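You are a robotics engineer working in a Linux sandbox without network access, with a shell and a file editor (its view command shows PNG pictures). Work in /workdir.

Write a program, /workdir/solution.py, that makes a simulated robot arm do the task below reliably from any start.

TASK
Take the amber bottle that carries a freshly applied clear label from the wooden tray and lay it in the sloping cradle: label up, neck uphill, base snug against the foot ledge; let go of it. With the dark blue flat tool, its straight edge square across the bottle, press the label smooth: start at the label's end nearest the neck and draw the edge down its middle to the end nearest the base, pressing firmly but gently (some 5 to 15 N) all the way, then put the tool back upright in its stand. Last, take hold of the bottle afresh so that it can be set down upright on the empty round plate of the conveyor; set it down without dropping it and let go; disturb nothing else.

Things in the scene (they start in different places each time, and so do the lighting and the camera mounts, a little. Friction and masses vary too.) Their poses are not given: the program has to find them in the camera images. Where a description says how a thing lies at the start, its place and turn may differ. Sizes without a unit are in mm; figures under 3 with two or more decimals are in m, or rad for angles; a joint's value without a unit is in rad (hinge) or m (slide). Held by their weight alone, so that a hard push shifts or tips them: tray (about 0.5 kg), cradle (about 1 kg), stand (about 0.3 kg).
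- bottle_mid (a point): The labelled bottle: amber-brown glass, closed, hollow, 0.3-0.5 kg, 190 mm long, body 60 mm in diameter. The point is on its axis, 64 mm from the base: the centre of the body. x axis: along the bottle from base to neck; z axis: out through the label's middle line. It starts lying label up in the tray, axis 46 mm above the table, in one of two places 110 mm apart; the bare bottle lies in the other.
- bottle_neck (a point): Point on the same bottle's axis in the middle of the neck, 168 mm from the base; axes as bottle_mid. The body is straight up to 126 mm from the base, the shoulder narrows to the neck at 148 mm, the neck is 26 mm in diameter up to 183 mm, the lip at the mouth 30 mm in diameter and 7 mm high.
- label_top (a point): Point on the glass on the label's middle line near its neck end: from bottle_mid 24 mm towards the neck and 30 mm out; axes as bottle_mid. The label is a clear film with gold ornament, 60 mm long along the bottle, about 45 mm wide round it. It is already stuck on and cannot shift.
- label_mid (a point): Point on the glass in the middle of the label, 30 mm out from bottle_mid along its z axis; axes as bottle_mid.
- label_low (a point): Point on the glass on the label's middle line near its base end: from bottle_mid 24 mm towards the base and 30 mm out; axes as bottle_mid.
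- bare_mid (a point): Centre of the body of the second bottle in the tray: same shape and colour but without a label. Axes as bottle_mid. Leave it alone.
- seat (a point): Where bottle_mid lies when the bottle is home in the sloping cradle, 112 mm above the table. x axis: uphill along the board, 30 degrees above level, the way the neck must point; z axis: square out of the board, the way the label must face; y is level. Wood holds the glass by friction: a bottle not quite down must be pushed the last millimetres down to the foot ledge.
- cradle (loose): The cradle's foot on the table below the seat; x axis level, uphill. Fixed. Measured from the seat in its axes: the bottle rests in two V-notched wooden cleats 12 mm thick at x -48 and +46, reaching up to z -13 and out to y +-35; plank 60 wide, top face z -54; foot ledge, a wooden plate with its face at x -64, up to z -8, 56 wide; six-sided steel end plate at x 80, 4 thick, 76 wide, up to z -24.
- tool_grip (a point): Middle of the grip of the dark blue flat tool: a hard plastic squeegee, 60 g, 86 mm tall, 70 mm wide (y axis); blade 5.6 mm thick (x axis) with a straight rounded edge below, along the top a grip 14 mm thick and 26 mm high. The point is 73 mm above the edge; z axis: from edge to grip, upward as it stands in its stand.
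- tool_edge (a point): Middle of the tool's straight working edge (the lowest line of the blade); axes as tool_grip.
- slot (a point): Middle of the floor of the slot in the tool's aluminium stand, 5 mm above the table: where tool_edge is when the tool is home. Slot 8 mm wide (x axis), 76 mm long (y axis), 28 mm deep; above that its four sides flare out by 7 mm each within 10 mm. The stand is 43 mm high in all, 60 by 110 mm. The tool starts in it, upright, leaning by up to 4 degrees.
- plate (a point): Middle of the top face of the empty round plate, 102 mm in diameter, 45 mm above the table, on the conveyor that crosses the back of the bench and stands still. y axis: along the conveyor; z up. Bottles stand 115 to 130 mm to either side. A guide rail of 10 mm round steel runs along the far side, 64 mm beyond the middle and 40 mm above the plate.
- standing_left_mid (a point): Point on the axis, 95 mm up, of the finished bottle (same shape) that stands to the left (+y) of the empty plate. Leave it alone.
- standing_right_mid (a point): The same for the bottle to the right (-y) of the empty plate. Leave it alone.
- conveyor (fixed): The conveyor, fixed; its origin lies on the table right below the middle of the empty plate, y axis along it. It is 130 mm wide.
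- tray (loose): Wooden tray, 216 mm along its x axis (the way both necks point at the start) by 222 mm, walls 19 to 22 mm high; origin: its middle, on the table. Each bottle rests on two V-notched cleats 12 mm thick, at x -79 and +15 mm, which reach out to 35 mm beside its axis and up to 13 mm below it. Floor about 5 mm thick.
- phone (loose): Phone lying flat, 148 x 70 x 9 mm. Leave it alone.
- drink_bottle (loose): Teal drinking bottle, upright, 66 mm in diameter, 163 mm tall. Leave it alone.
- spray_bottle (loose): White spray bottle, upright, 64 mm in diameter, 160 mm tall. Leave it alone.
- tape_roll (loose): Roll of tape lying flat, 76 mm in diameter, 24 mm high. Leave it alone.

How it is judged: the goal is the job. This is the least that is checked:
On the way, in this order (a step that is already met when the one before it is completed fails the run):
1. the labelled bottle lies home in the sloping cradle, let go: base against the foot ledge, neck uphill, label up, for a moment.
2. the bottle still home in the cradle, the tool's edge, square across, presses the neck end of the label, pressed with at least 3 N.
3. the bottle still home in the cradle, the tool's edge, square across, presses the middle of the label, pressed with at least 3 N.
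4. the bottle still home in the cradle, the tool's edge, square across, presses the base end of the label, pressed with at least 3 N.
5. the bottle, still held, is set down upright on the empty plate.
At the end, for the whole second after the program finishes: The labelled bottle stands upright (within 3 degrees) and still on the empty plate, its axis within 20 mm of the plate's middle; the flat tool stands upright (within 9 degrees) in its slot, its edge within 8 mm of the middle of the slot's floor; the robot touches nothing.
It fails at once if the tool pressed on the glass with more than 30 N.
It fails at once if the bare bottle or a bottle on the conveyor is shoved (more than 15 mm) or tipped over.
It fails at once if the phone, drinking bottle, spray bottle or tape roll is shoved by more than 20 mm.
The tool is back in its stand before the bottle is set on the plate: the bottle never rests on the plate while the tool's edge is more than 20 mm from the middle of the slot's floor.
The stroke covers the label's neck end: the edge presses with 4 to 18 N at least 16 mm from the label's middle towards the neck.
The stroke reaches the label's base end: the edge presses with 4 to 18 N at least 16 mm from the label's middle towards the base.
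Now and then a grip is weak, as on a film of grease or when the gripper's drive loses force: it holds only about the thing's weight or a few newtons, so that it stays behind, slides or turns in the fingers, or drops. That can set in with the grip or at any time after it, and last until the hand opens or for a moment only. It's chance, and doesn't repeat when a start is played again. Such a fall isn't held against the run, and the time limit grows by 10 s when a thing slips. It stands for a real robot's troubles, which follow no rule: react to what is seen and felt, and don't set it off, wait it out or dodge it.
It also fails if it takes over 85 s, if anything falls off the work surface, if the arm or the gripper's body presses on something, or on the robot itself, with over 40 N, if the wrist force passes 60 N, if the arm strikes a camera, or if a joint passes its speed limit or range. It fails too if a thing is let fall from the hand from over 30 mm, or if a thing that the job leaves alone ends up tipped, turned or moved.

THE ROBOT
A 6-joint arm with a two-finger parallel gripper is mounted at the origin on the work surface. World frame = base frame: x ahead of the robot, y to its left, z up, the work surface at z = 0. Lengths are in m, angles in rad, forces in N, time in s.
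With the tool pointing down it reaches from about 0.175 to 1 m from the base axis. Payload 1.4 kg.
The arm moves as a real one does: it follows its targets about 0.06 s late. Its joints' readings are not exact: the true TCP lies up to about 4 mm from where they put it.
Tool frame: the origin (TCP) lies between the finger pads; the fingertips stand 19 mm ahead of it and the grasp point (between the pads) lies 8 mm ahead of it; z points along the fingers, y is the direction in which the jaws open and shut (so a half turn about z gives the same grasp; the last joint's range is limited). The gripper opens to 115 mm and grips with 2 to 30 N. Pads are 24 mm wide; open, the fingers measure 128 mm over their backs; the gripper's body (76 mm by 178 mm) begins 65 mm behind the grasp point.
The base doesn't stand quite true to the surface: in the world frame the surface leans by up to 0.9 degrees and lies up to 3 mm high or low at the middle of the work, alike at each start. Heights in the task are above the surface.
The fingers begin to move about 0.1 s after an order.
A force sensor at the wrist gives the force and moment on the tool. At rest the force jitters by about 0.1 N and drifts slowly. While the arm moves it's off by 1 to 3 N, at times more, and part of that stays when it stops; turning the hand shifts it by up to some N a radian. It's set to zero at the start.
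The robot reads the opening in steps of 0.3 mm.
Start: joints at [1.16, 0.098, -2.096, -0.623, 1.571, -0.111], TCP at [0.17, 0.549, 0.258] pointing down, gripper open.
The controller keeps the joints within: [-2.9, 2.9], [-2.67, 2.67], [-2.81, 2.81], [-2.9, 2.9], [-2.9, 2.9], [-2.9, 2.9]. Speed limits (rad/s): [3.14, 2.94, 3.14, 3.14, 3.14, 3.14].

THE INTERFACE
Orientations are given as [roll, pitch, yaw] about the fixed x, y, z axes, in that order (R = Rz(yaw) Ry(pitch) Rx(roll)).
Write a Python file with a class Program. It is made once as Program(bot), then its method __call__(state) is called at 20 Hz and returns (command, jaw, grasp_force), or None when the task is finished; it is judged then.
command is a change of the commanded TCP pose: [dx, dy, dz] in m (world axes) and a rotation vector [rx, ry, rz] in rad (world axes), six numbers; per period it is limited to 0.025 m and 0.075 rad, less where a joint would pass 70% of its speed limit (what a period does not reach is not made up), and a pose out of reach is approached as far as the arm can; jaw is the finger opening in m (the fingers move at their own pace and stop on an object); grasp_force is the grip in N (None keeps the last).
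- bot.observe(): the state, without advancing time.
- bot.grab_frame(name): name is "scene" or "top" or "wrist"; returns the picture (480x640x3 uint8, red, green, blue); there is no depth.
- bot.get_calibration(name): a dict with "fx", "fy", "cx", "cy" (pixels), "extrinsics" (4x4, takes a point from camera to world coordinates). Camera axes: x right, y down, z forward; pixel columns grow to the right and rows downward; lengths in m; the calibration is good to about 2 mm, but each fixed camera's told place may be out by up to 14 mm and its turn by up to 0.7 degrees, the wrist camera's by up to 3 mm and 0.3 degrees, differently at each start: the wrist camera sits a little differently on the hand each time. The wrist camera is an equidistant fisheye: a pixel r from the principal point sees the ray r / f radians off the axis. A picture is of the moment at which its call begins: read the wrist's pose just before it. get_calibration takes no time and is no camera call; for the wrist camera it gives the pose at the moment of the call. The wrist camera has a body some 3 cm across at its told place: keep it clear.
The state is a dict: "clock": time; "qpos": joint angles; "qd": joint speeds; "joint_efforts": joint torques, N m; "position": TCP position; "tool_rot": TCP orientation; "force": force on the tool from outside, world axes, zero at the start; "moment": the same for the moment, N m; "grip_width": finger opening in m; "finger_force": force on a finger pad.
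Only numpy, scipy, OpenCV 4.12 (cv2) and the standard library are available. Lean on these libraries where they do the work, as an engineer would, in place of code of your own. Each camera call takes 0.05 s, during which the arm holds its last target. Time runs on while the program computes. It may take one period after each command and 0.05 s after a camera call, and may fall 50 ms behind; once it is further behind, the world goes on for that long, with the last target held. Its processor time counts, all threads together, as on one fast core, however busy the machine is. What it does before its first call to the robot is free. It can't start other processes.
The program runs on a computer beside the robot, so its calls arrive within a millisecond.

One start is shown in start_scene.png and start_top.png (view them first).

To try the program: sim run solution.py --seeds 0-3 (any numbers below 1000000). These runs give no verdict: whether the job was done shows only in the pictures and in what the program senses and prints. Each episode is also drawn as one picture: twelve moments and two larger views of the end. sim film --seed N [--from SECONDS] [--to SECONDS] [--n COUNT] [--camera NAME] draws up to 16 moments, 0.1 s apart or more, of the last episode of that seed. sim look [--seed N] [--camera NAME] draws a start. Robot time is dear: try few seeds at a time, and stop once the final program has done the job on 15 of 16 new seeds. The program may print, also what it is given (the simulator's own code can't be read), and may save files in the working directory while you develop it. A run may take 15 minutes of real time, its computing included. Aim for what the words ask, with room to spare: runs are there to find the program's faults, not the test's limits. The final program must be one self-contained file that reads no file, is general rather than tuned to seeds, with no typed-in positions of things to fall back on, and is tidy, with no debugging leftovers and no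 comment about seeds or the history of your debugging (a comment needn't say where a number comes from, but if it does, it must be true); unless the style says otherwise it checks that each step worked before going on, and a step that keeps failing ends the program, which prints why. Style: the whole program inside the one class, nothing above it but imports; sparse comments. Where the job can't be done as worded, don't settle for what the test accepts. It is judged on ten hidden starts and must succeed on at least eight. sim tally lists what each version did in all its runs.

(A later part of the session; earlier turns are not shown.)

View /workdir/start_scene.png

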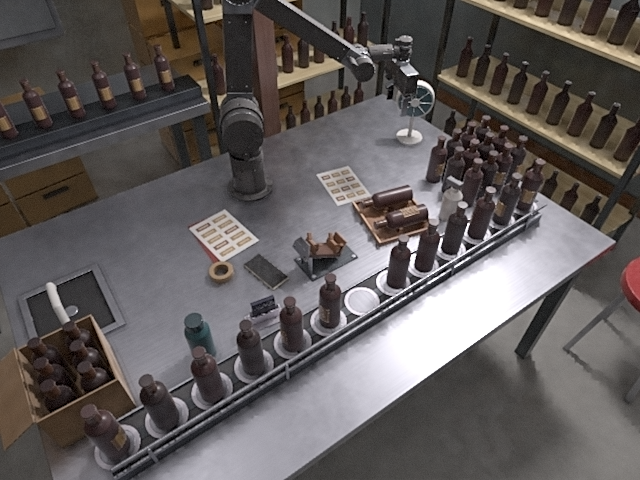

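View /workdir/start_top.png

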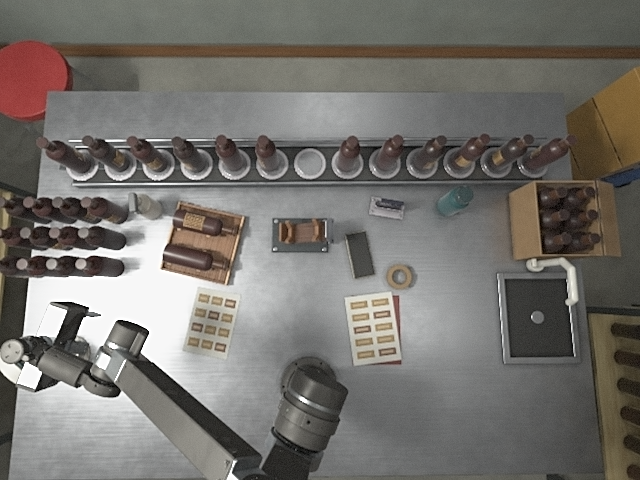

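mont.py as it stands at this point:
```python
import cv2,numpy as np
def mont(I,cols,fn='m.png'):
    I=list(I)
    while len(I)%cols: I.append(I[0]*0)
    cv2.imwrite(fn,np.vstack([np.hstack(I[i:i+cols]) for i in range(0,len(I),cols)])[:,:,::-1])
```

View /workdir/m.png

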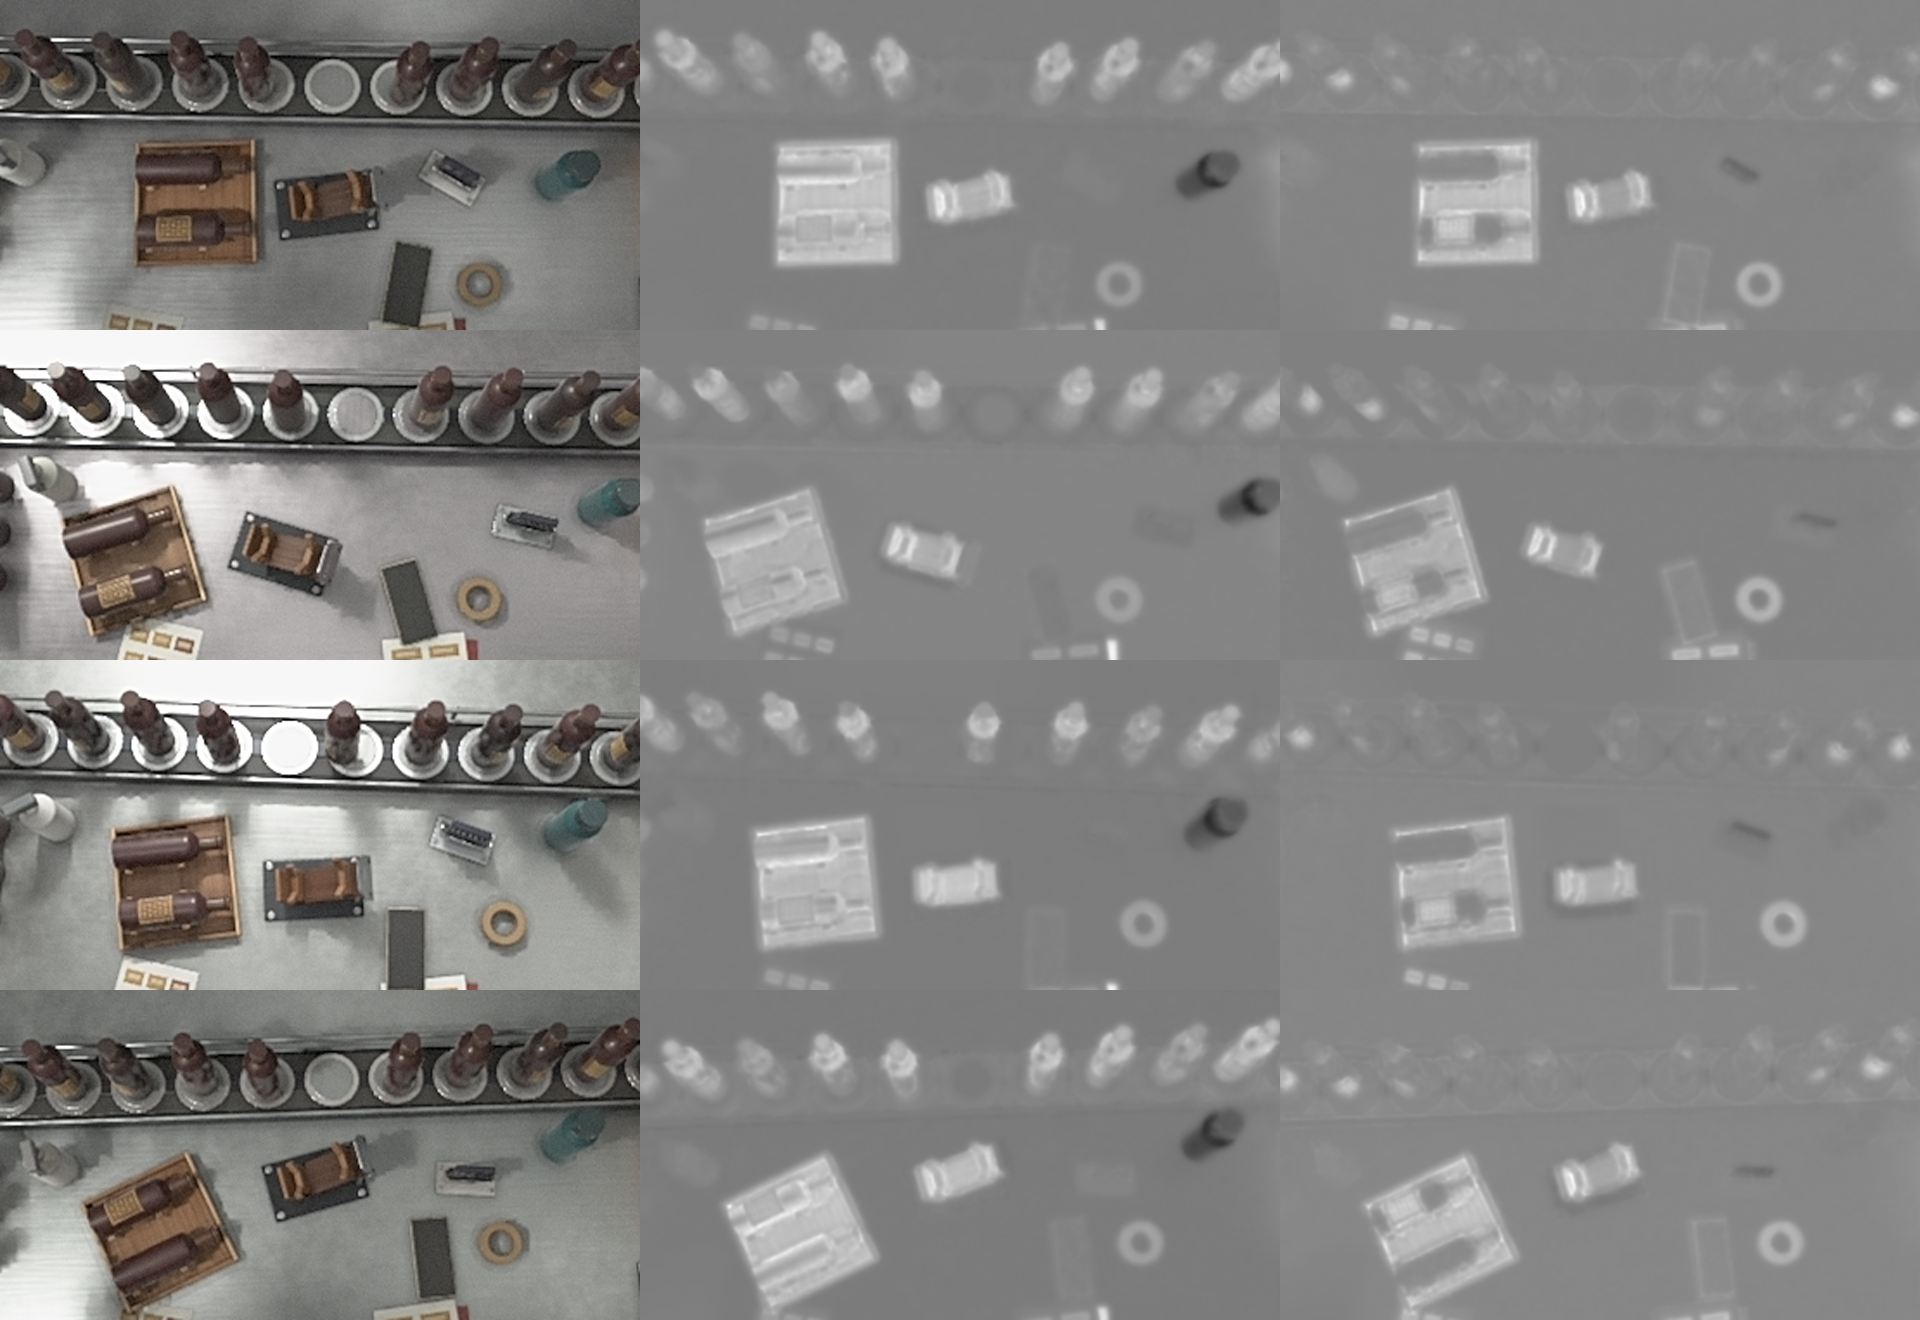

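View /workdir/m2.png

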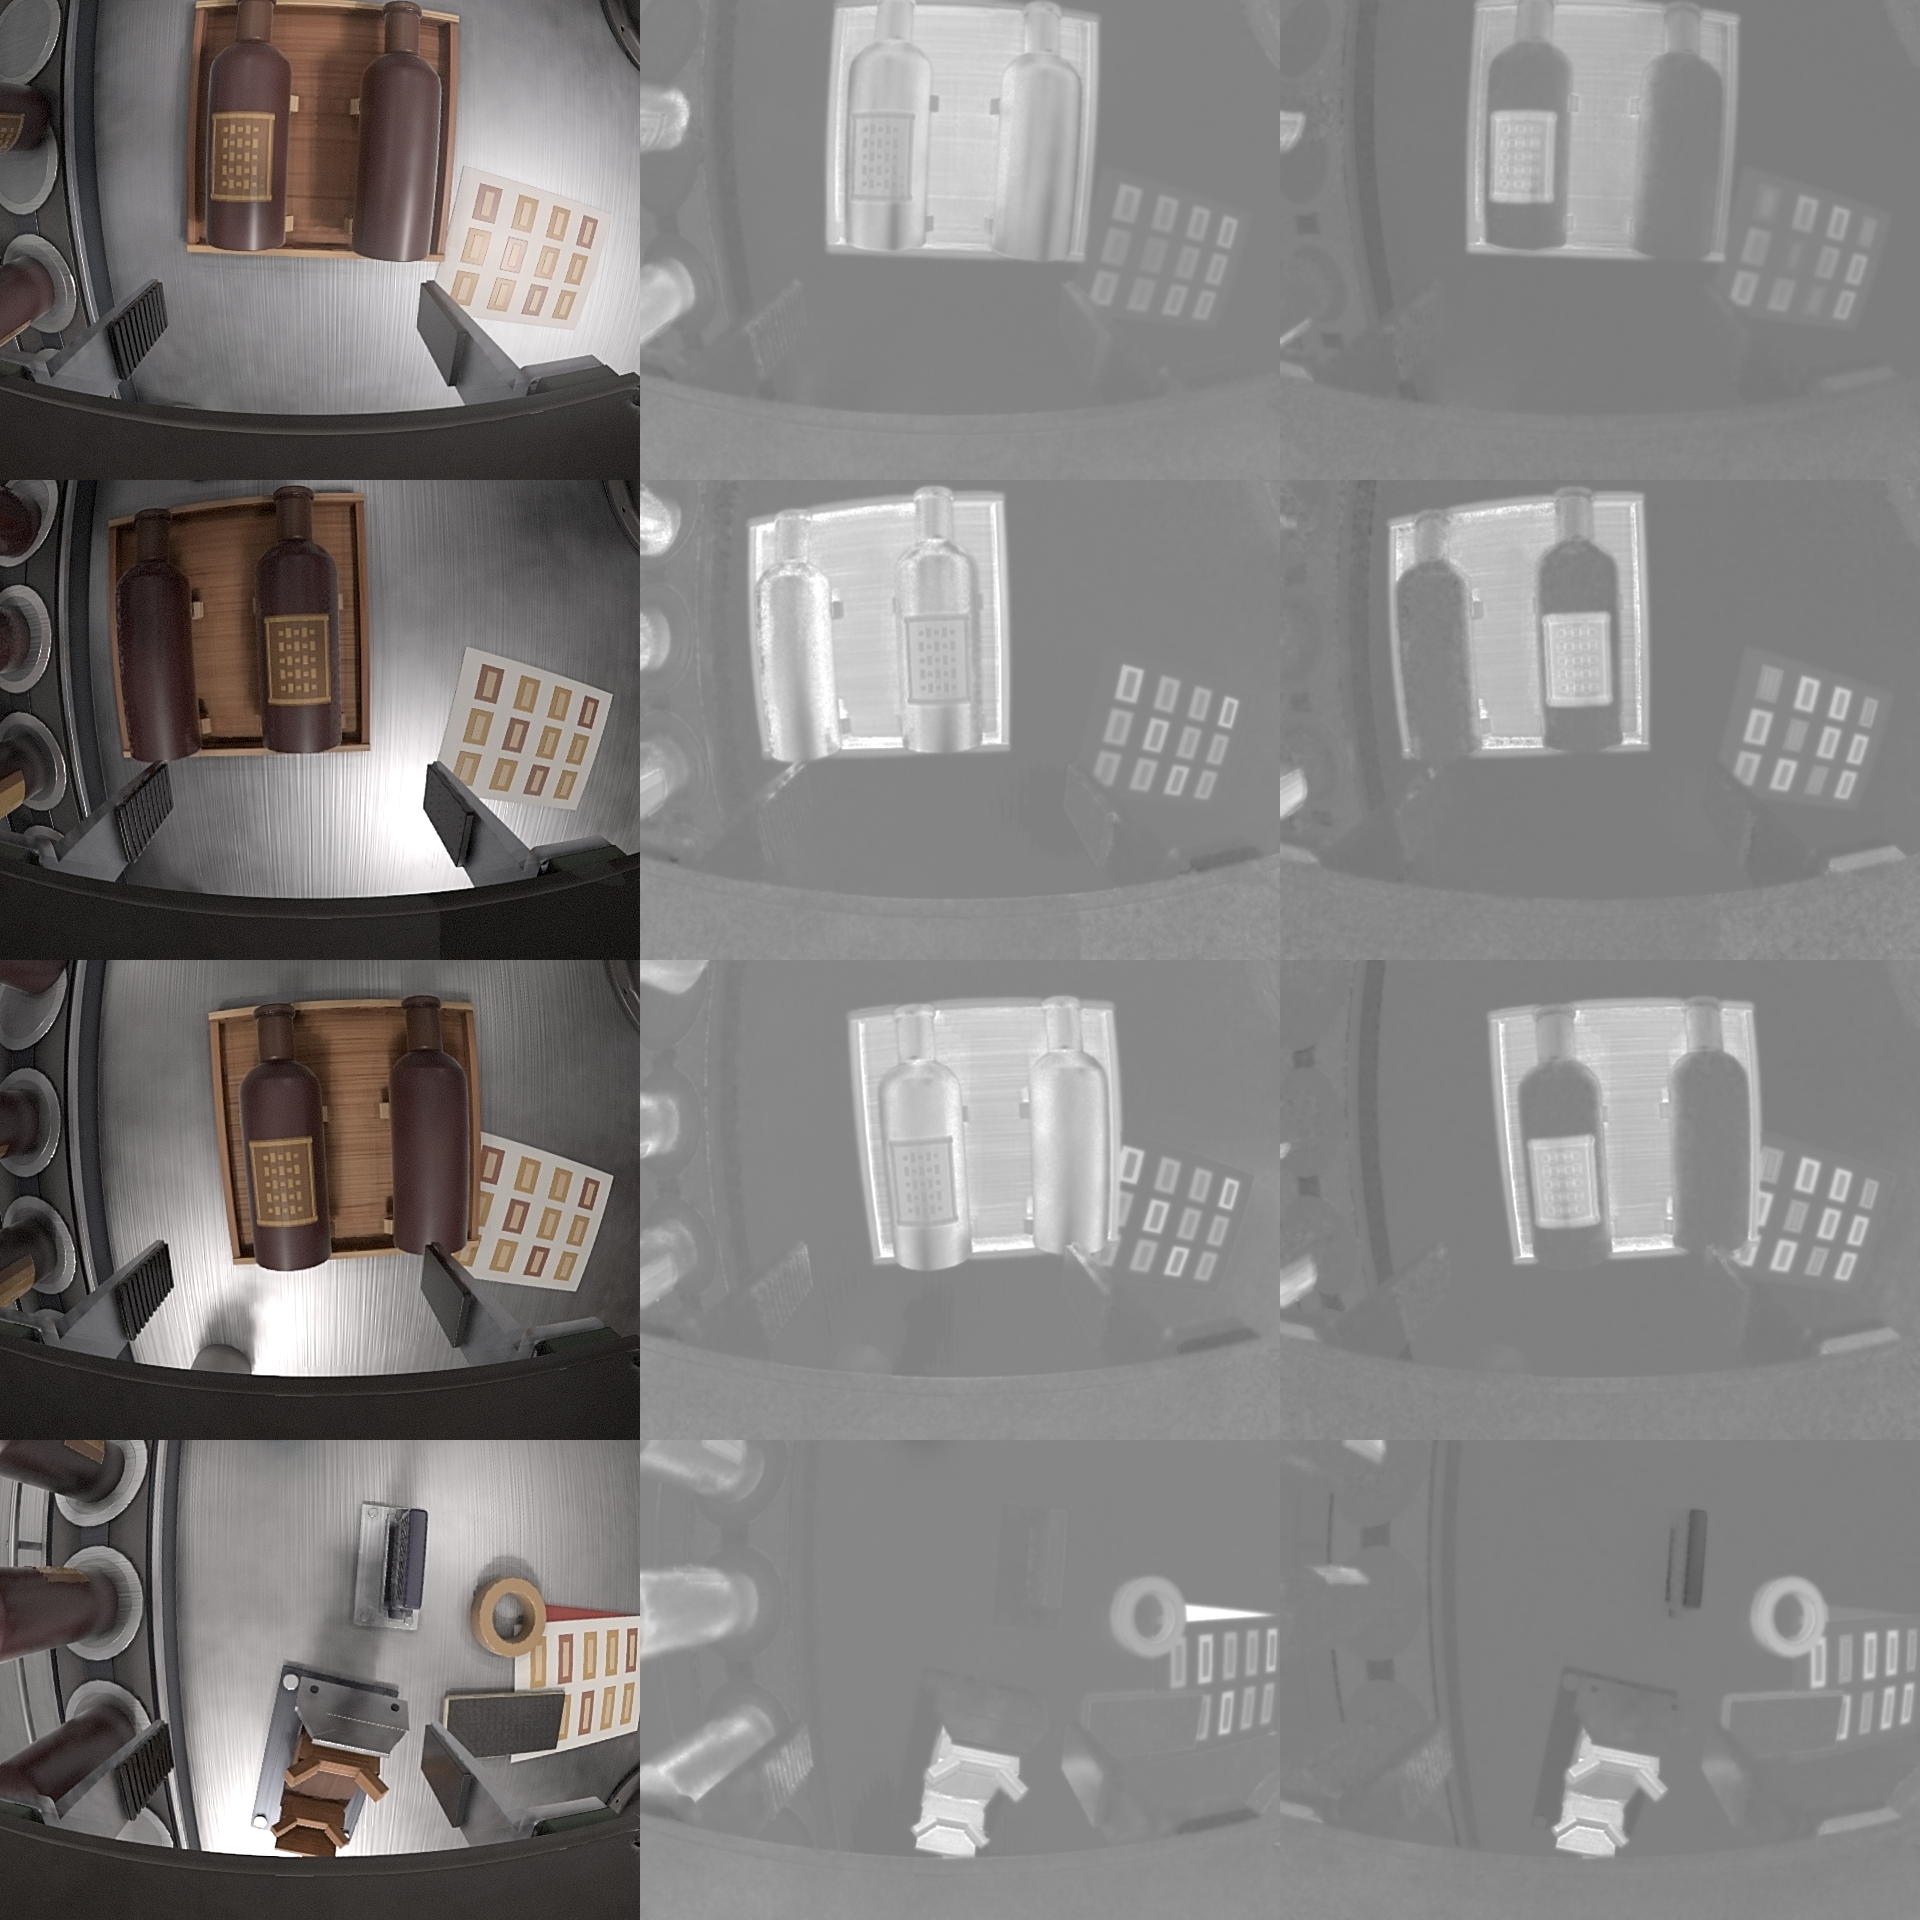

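```bash
cd /workdir; cat > vis.py <<'E'
import cv2
import numpy as np
from itertools import product
from types import SimpleNamespace
from scipy.optimize import least_squares
from scipy.spatial.transform import Rotation


class Program:
    # ---- geometry ----

    @staticmethod
    def pose(x=0.0, y=0.0, z=0.0, roll=0.0, pitch=0.0, yaw=0.0):
        T = np.eye(4)
        T[:3, :3] = Rotation.from_euler("xyz", [roll, pitch, yaw]).as_matrix()
        T[:3, 3] = x, y, z
        return T

    @staticmethod
    def apply(T, points):
        return np.asarray(points) @ T[:3, :3].T + T[:3, 3]

    @staticmethod
    def box(x, y, z):
        return np.array(list(product(x, y, z))) / 1000

    @staticmethod
    def heading(T):
        return np.arctan2(T[1, 0], T[0, 0])

    def build_models(self):
        turn = np.linspace(0, 2 * np.pi, 40, endpoint=False)
        ring = lambda x, r: np.c_[np.full(40, x), r * np.sin(turn), r * np.cos(turn)] / 1000
        body = np.vstack([ring(*p) for p in ((-64, 28), (-62, 30), (62, 30), (70, 27.5), (78, 21))])
        neck = np.vstack([ring(84, 13), ring(126, 14)])
        arc = np.linspace(-0.75, 0.75, 9)
        arc = np.r_[arc, arc[::-1]]
        label = np.c_[np.repeat([0.03, -0.03], 9), 0.03 * np.sin(arc), 0.03 * np.cos(arc)]
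        self.BOTTLE = dict(parts=[(body, "glass"), (neck, None)], label=label)
        cleats = [np.array([(x + dx, side * y, z) for dx in (-6, 6)
                            for y, z in ((29.4, -13), (35, -18.6), (12, -30.4), (18, -36))]) / 1000
                  for x in (-48, 46) for side in (-1, 1)]
        wood = cleats + [self.box((-72, -64), (-28, 28), (-54, -8)), self.box((-64, 78), (-30, 30), (-60, -54))]
        self.CRADLE = dict(parts=[(p, "wood") for p in wood] + [(self.box((74, 82), (-38, 38), (-70, -24)), None)])
        self.TOOL = dict(parts=[(self.box((-7, 7), (-35, 35), (-13, 13)), "blue"),
                                (self.box((-2.8, 2.8), (-35, 35), (-73, -13)), "dark")])
        self.STAND = dict(parts=[(self.box((-30, 30), (-55, 55), (-1, 0)), "any")])
        self.PLATE = dict(parts=[(np.c_[0.051 * np.cos(turn), 0.051 * np.sin(turn), 0 * turn], "light")])

    # ---- vision ----

    def develop(self, image, cal, fisheye):
        rgb = cv2.GaussianBlur(image.astype(np.float32), (0, 0), 0.8) + 8
        r, g, b = cv2.split(cv2.log(rgb))
        red, yellow = r - g, g - b
        a, c = red[:400:8, ::8], yellow[:400:8, ::8]
        grey = (np.abs(a) < 0.12) & (np.abs(c) < 0.12)
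        red -= np.median(a[grey])
        yellow -= np.median(c[grey])
        return SimpleNamespace(image=image, cal=cal, fisheye=fisheye, eye=cal["extrinsics"][:3, 3],
                               to_camera=np.linalg.inv(cal["extrinsics"]),
                               layers=cv2.merge([red, yellow, g]))

    def project(self, view, points):
        p = self.apply(view.to_camera, points)
        if view.fisheye:
            r = np.hypot(p[..., 0], p[..., 1]) + 1e-9
            scale = np.arctan2(r, p[..., 2]) / r
        else:
            scale = 1 / p[..., 2]
        k = view.cal
        return p[..., :2] * scale[..., None] * (k["fx"], k["fy"]) + (k["cx"], k["cy"])

    @staticmethod
    def sample(view, pixels):
        return cv2.remap(view.layers, pixels.astype(np.float32), None, cv2.INTER_LINEAR,
                         borderMode=cv2.BORDER_REPLICATE)

    @staticmethod
    def shade(layers, kind):
        """How much each pixel looks like the given material, about 0 to 1."""
        red, yellow, light = layers[..., 0], layers[..., 1], layers[..., 2]
        if kind == "wood":
            return np.clip((red + yellow - 0.1) / 0.5, 0, 1)
        if kind == "gold":
            return np.clip((yellow - 0.04) / 0.3, 0, 1)
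        if kind == "glass":
            return np.clip((red - 1.3 * np.abs(yellow) - 0.02) / 0.15, 0, 1)
        if kind == "blue":
            return np.clip((np.minimum(red + 0.05, 0) - yellow - 0.03) / 0.15, 0, 1)
        if kind == "plain":
            return light - 3 * np.abs(red)
        return -light if kind == "dark" else light

    def search(self, view, plane, reach, step, patches, angles):
        """Best place and turn, in the given plane, of a template of (material, weight, polygon in mm)."""
        u, v = (np.arange(-r, r + step / 2, step) for r in reach)
        size = int(max(np.linalg.norm(p, axis=1).max() for _, _, p in patches) / 1000 / step) + 1
        pad = lambda w: w[0] + step * np.arange(-size, len(w) + size)
        grid = np.stack(np.broadcast_arrays(pad(u)[None], pad(v)[:, None], 0.0), -1)
        layers = self.sample(view, self.project(view, self.apply(plane, grid)))
        maps = {kind: self.shade(layers, kind).astype(np.float32) for kind, _, _ in patches}
        best = (-np.inf, None)
        for angle in angles:
            turn = self.pose(yaw=angle)[:2, :2] / 1000 / step
            kernels = {kind: 0 for kind in maps}
            for kind, weight, polygon in patches:
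                mask = np.zeros((2 * size + 1,) * 2, np.uint8)
                cv2.fillPoly(mask, [np.int32(16 * (polygon @ turn.T + size))], 1, shift=4)
                kernels[kind] += mask * np.float32(weight / mask.sum())
            score = sum(cv2.matchTemplate(maps[k], kernels[k], cv2.TM_CCORR) for k in maps)
            _, peak, _, (i, j) = cv2.minMaxLoc(score)
            if peak > best[0]:
                best = peak, plane @ self.pose(u[i], v[j], yaw=angle)
        return best

    def outline(self, view, model, T):
        """Visible outline of a model: points, points a little further along it, and materials."""
        flat = lambda p: (lambda c: np.float32(1000 * c[:, :2] / c[:, 2:]))(self.apply(view.to_camera @ T, p))
        hulls = [p[cv2.convexHull(flat(p), returnPoints=False)[:, 0]] for p, _ in model["parts"]]
        loops = [(hull, kind) for hull, (_, kind) in zip(hulls, model["parts"])]
        if "label" in model:
            loops.append((model["label"], "gold"))
        eye = self.apply(np.linalg.inv(T), view.eye)
        points, ahead, kinds = [], [], []
        for n, (loop, kind) in enumerate(loops):
            if kind is None:
                continue
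            if cv2.contourArea(flat(loop), oriented=True) < 0:
                loop = loop[::-1]
            loop = np.vstack([loop, loop[:1]])
            path = np.r_[0, np.cumsum(np.linalg.norm(np.diff(loop, axis=0), axis=1))]
            s = np.arange(0.001, path[-1] - 0.001, 0.003)
            p, q = (np.stack([np.interp(t, path, c) for c in loop.T], 1) for t in (s, s + 0.0005))
            if kind == "gold":
                ray = eye - p
                seen = (ray[:, 1:] * p[:, 1:]).sum(1) > 0.3 * 0.03 * np.linalg.norm(ray, axis=1)
            else:
                others = [flat(h) for m, h in enumerate(hulls) if m != n]
                seen = np.array([all(cv2.pointPolygonTest(o, (float(x), float(y)), True) < -3 for o in others)
                                 for x, y in flat(p)])
            pixels = self.project(view, self.apply(T, p))
            seen &= ((pixels > 4) & (pixels < (635, 395 if view.fisheye else 475))).all(1)
            points.append(p[seen])
            ahead.append(q[seen])
            kinds += [kind] * seen.sum()
        return np.vstack(points), np.vstack(ahead), np.array(kinds)

    def edges(self, view, model, T, window):
        """Looks across the model's outline for the strongest edge of the right material."""
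        points, ahead, kinds = self.outline(view, model, T)
        if len(points) < 10:
            return None
        pixels = self.project(view, self.apply(T, points))
        along = self.project(view, self.apply(T, ahead)) - pixels
        normals = along[:, ::-1] * (1, -1) / np.linalg.norm(along, axis=1, keepdims=True)
        offsets = np.arange(-window - 1.5, window + 1.6, 0.5)
        layers = self.sample(view, pixels[:, None] + offsets[:, None] * normals[:, None])
        fall = np.zeros((len(points), len(offsets) - 6))
        for kind in set(kinds):
            rows = kinds == kind
            profile = self.shade(layers[rows], kind)
            drop = profile[:, :-6] + profile[:, 2:-4] - profile[:, 4:-2] - profile[:, 6:]
            fall[rows] = 3 * np.abs(drop) if kind == "any" else drop
        offsets = offsets[3:-3]
        pick = np.argmax(fall * (1 - 0.4 * (offsets / window) ** 2), axis=1)
        weight = np.clip(fall[np.arange(len(pick)), pick] / 0.3, 0, 1)
        return SimpleNamespace(view=view, points=points, normals=normals, weight=weight, offset=offsets[pick],
                               target=pixels + offsets[pick, None] * normals, kinds=kinds)

    def fit(self, views, model, T0, spread, windows=(12, 7, 4, 3)):
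        """Pose that lays the model's outline on the edges seen, and the share of the outline that agrees.
        spread is the expected error of T0 along and about its own axes, in mm and degrees."""
        spread = np.array(spread) * np.repeat([0.001, np.pi / 180], 3)
        x = np.zeros(6)
        for window in windows:
            found = [e for e in (self.edges(v, model, T0 @ self.pose(*(x * spread)), window) for v in views) if e]
            if not found:
                return T0, 0.0

            def misses(x):
                T = T0 @ self.pose(*(x * spread))
                return np.concatenate([((self.project(e.view, self.apply(T, e.points)) - e.target)
                                        * e.normals).sum(1) for e in found])

            weight = np.concatenate([e.weight for e in found])
            soft = window / 4

            def cost(x):
                miss = misses(x)
                return np.r_[0.4 * weight * miss / np.sqrt(1 + (miss / soft) ** 2), x]

            x = least_squares(cost, x, max_nfev=6).x
        return T0 @ self.pose(*(x * spread)), np.mean((np.abs(misses(x)) < 2.5) & (weight > 0.4))
E
cat > tv.py <<'E'
import pickle,glob,time,sys
from vis import *
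from mont import mont
P=Program();P.build_models()
def rect(x0,x1,y0,y1): return np.array([(x0,y0),(x1,y0),(x1,y1),(x0,y1)],float)
def disc(r): t=np.linspace(0,2*np.pi,24,endpoint=False); return r*np.c_[np.cos(t),np.sin(t)]
LAB=[('gold',1,rect(-25,25,-15,15)),('glass',.5,rect(-60,-36,-20,20)),('glass',.7,rect(36,70,-20,20)),('gold',-.5,rect(-60,-36,-20,20)),('gold',-.7,rect(36,70,-20,20)),('glass',-.3,rect(-90,-72,-20,20)),('wood',.3,rect(90,120,-8,8))]
CR=[('wood',1,rect(-55,75,-25,25)),('wood',-.5,rect(-60,80,42,60)),('wood',-.5,rect(-60,80,-60,-42)),('wood',-.4,rect(-95,-75,-30,30)),('wood',-.4,rect(100,115,-30,30)),('gold',.5,rect(-55,75,-25,25))]
TO=[('blue',1,rect(-5,5,-32,32)),('blue',-.5,rect(14,26,-35,35)),('blue',-.5,rect(-26,-14,-35,35)),('blue',-.2,rect(-6,6,40,50)),('blue',-.2,rect(-6,6,-50,-40))]
A=lambda r:np.pi*r*r/1000
PL=[('plain',1+A(52)/(A(62)-A(52)),disc(50)),('plain',-A(62)/(A(62)-A(52)),disc(60))]
def draw(im,v,model,T):
    e=P.edges(v,model,T,3)
    if e is None: return
    px=P.project(v,P.apply(T,e.points))*2+.5
    for p,w,o in zip(px,e.weight,e.offset): cv2.circle(im,tuple(np.int32(p.round())),1,(0,255,0) if w>.4 and abs(o)<2.5 else (255,0,0),-1)
def desc(T): return np.r_[T[:3,3]*1000,Rotation.from_matrix(T[:3,:3]).as_euler('xyz',degrees=True)].round(1)
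def coarse(v):
    full=np.radians(np.arange(0,360,10));half=full[:18]
    return [P.search(v,P.pose(.44,0,.07),(.2,.45),.005,LAB,full),P.search(v,P.pose(.44,0,.075),(.2,.45),.005,CR,half+np.pi),P.search(v,P.pose(.44,0,.088),(.2,.45),.004,TO,half-np.pi/2),P.search(v,P.pose(.65,0,.045),(.15,.35),.004,PL,[0])]
if __name__=='__main__':
    np.set_printoptions(suppress=True,linewidth=200)
    cal=pickle.load(open(sorted(glob.glob('data/p0*'))[0],'rb'))['top'][1]
    I=[]
    for s in range(40):
        im=cv2.imread(f'tops/{s}.png')[:,:,::-1].copy(); t=time.process_time()
        v=P.develop(im,cal,False); r=coarse(v)
        print(s,round(time.process_time()-t,2),*[f'{a:.2f} {desc(T)[[0,1,5]]}' for a,T in r])
        for a,T in r:
            p=np.int32(P.project(v,P.apply(T,[[0,0,0],[.06,0,0]])));cv2.circle(im,p[0],3,(0,255,0),-1);cv2.line(im,p[0],p[1],(0,255,0))
        I.append(im[120:310,130:500])
    mont(I,5)
E
python3 tv.py
```

View /workdir/m.png

```text
0 0.05 1.70 [420. 250. -90.] 0.82 [465. -10. -80.] 0.37 [ 512. -246.  -40.] 0.63 [684. -30.   0.]
1 0.04 1.55 [395. 170. 170.] 0.81 [495. -50. -90.] 0.25 [ 528. -262.   30.] 0.61 [668.  90.   0.]
2 0.04 1.83 [385. 220. 170.] 0.72 [ 465.  -95. -100.] 0.41 [ 392. -278.    0.] 0.60 [668. -30.   0.]
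3 0.04 1.34 [ 435.  310. -160.] 0.74 [ 435.   70. -110.] 0.25 [ 472. -378.  -20.] 0.75 [684. -74.   0.]
4 0.04 1.48 [ 450.  275. -170.] 1.02 [415.  -5. -90.] 0.18 [ 364. -250.   10.] 0.65 [672. -10.   0.]
5 0.04 1.40 [ 350.  390. -100.] 0.72 [460.  45. -70.] 0.34 [ 480. -234.  -20.] 0.77 [692.  66.   0.]
6 0.04 1.22 [ 400.  305. -160.] 0.56 [ 390.  245. -150.] 0.06 [420. -86.  70.] 0.54 [672. -22.   0.]
7 0.04 1.57 [385. 280. -90.] 0.89 [425.  15. -90.] 0.39 [ 508. -266.  -20.] 0.62 [672. 234.   0.]
8 0.04 1.84 [ 450.  305. -110.] 0.98 [395. -95. -90.] 0.37 [ 480. -338.  -50.] 0.72 [680.  98.   0.]
9 0.04 1.78 [440. 340. -60.] 0.82 [490.   5. -70.] 0.36 [ 488. -270.    0.] 0.71 [676. -30.   0.]
10 0.04 1.25 [480. 240.  20.] 0.59 [ 440.  -90. -100.] 0.31 [ 496. -362.   20.] 0.56 [708. -46.   0.]
11 0.04 1.89 [425. 285. 170.] 0.97 [415.  40. -70.] 0.28 [ 408. -230.  -20.] 0.68 [660. -10.   0.]
12 0.04 1.85 [ 390.  375. -100.] 0.91 [415.  10. -90.] 0.26 [ 452. -210.    0.] 0.61 [676.  90.   0.]
13 0.04 0.83 [ 465.  195. -110.] 0.40 [405. 100. -30.] 0.23 [ 496. -254.   10.] 0.52 [692.  66.   0.]
14 0.04 1.77 [500. 350. -90.] 0.95 [ 430.   25. -100.] 0.21 [ 448. -190.   50.] 0.77 [704. -22.   0.]
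15 0.04 1.40 [380. 390. -60.] 0.43 [ 395.  415. -140.] 0.01 [ 532. -442.   30.] 0.62 [692.  38.   0.]
16 0.04 1.88 [480. 235. -90.] 1.01 [445. -55. -80.] 0.24 [ 488. -402.   20.] 0.73 [660. -22.   0.]
17 0.04 1.07 [430. 320.  20.] 0.63 [445.  30. -90.] 0.30 [ 504. -286.  -20.] 0.52 [692. -82.   0.]
18 0.04 1.81 [410. 360. -90.] 1.00 [475.  75. -90.] 0.28 [ 520. -170.   20.] 0.61 [700.  22.   0.]
19 0.04 1.55 [435. 340. -10.] 0.66 [455.  15. -90.] 0.25 [ 492. -238.  -20.] 0.64 [668.  90.   0.]
20 0.04 1.88 [ 530.  285. -100.] 0.87 [505. -25. -70.] 0.19 [ 452. -202.  -20.] 0.71 [684.  10.   0.]
21 0.04 0.86 [ 640. -430.  -40.] 0.56 [400. -65. -90.] 0.30 [ 488. -270.    0.] 0.44 [672.  42.   0.]
22 0.04 1.43 [ 505.  295. -100.] 0.90 [445.  -5. -80.] 0.40 [ 508. -282.  -40.] 0.76 [676.  50.   0.]
23 0.04 1.65 [ 425.  380. -110.] 1.02 [440.  55. -90.] 0.15 [444. -42. -90.] 0.80 [700.  22.   0.]
24 0.04 1.65 [400. 240. 160.] 0.64 [365. 190. 180.] 0.43 [ 504. -214.  -30.] 0.63 [668. -38.   0.]
25 0.04 1.32 [ 450.  270. -110.] 0.54 [440.   0. -90.] 0.03 [436. -98. -90.] 0.66 [688. -82.   0.]
26 0.04 1.64 [450. 255. -10.] 0.71 [470. -20. -90.] 0.18 [ 500. -322.    0.] 0.51 [680. -58.   0.]
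27 0.04 1.82 [410. 320. -80.] 0.95 [440.   0. -70.] 0.42 [ 408. -198.   50.] 0.81 [700. -50.   0.]
28 0.04 1.91 [455. 300. 170.] 0.94 [470. -45. -70.] 0.19 [ 492. -338.  -50.] 0.84 [668.  54.   0.]
29 0.04 1.74 [ 450.  205. -170.] 0.78 [ 435.  -10. -100.] 0.37 [ 436. -314.   20.] 0.71 [672. -14.   0.]
30 0.04 1.58 [420. 300. 170.] 0.69 [405.  30. -90.] 0.19 [ 484. -254.    0.] 0.54 [660.  -2.   0.]
31 0.04 1.82 [405. 310. -90.] 0.83 [430.  25. -80.] 0.31 [ 516. -194.  -20.] 0.72 [664. -62.   0.]
32 0.04 1.44 [360. 400. -90.] 0.79 [ 455.   55. -100.] 0.37 [ 508. -334.  -50.] 0.62 [696.  26.   0.]
33 0.04 1.67 [430. 255.  30.] 0.99 [ 425.  -55. -100.] 0.25 [ 480. -290.  -40.] 0.56 [704.  -2.   0.]
34 0.04 1.38 [ 420.  260. -150.] 0.45 [430. -20. -90.] 0.03 [ 372. -258.  -20.] 0.57 [668.  62.   0.]
35 0.04 1.39 [ 335.  400. -110.] 0.63 [ 415.    5. -100.] 0.22 [ 404. -242.   30.] 0.46 [672. -10.   0.]
36 0.04 1.46 [ 465.  250. -100.] 0.66 [ 405.  -70. -100.] 0.21 [ 468. -318.  -20.] 0.49 [680.   2.   0.]
37 0.04 1.75 [360. 175. -20.] 0.94 [400. -65. -80.] 0.35 [ 480. -342.    0.] 0.61 [672.  14.   0.]
38 0.04 1.66 [430. 330. -10.] 0.70 [470.  35. -90.] 0.07 [ 452. -278.  -40.] 0.69 [696. -66.   0.]
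39 0.04 1.81 [480. 365. -90.] 0.99 [ 515.  105. -100.] 0.11 [ 524. -250.    0.] 0.85 [680.  18.   0.]
```

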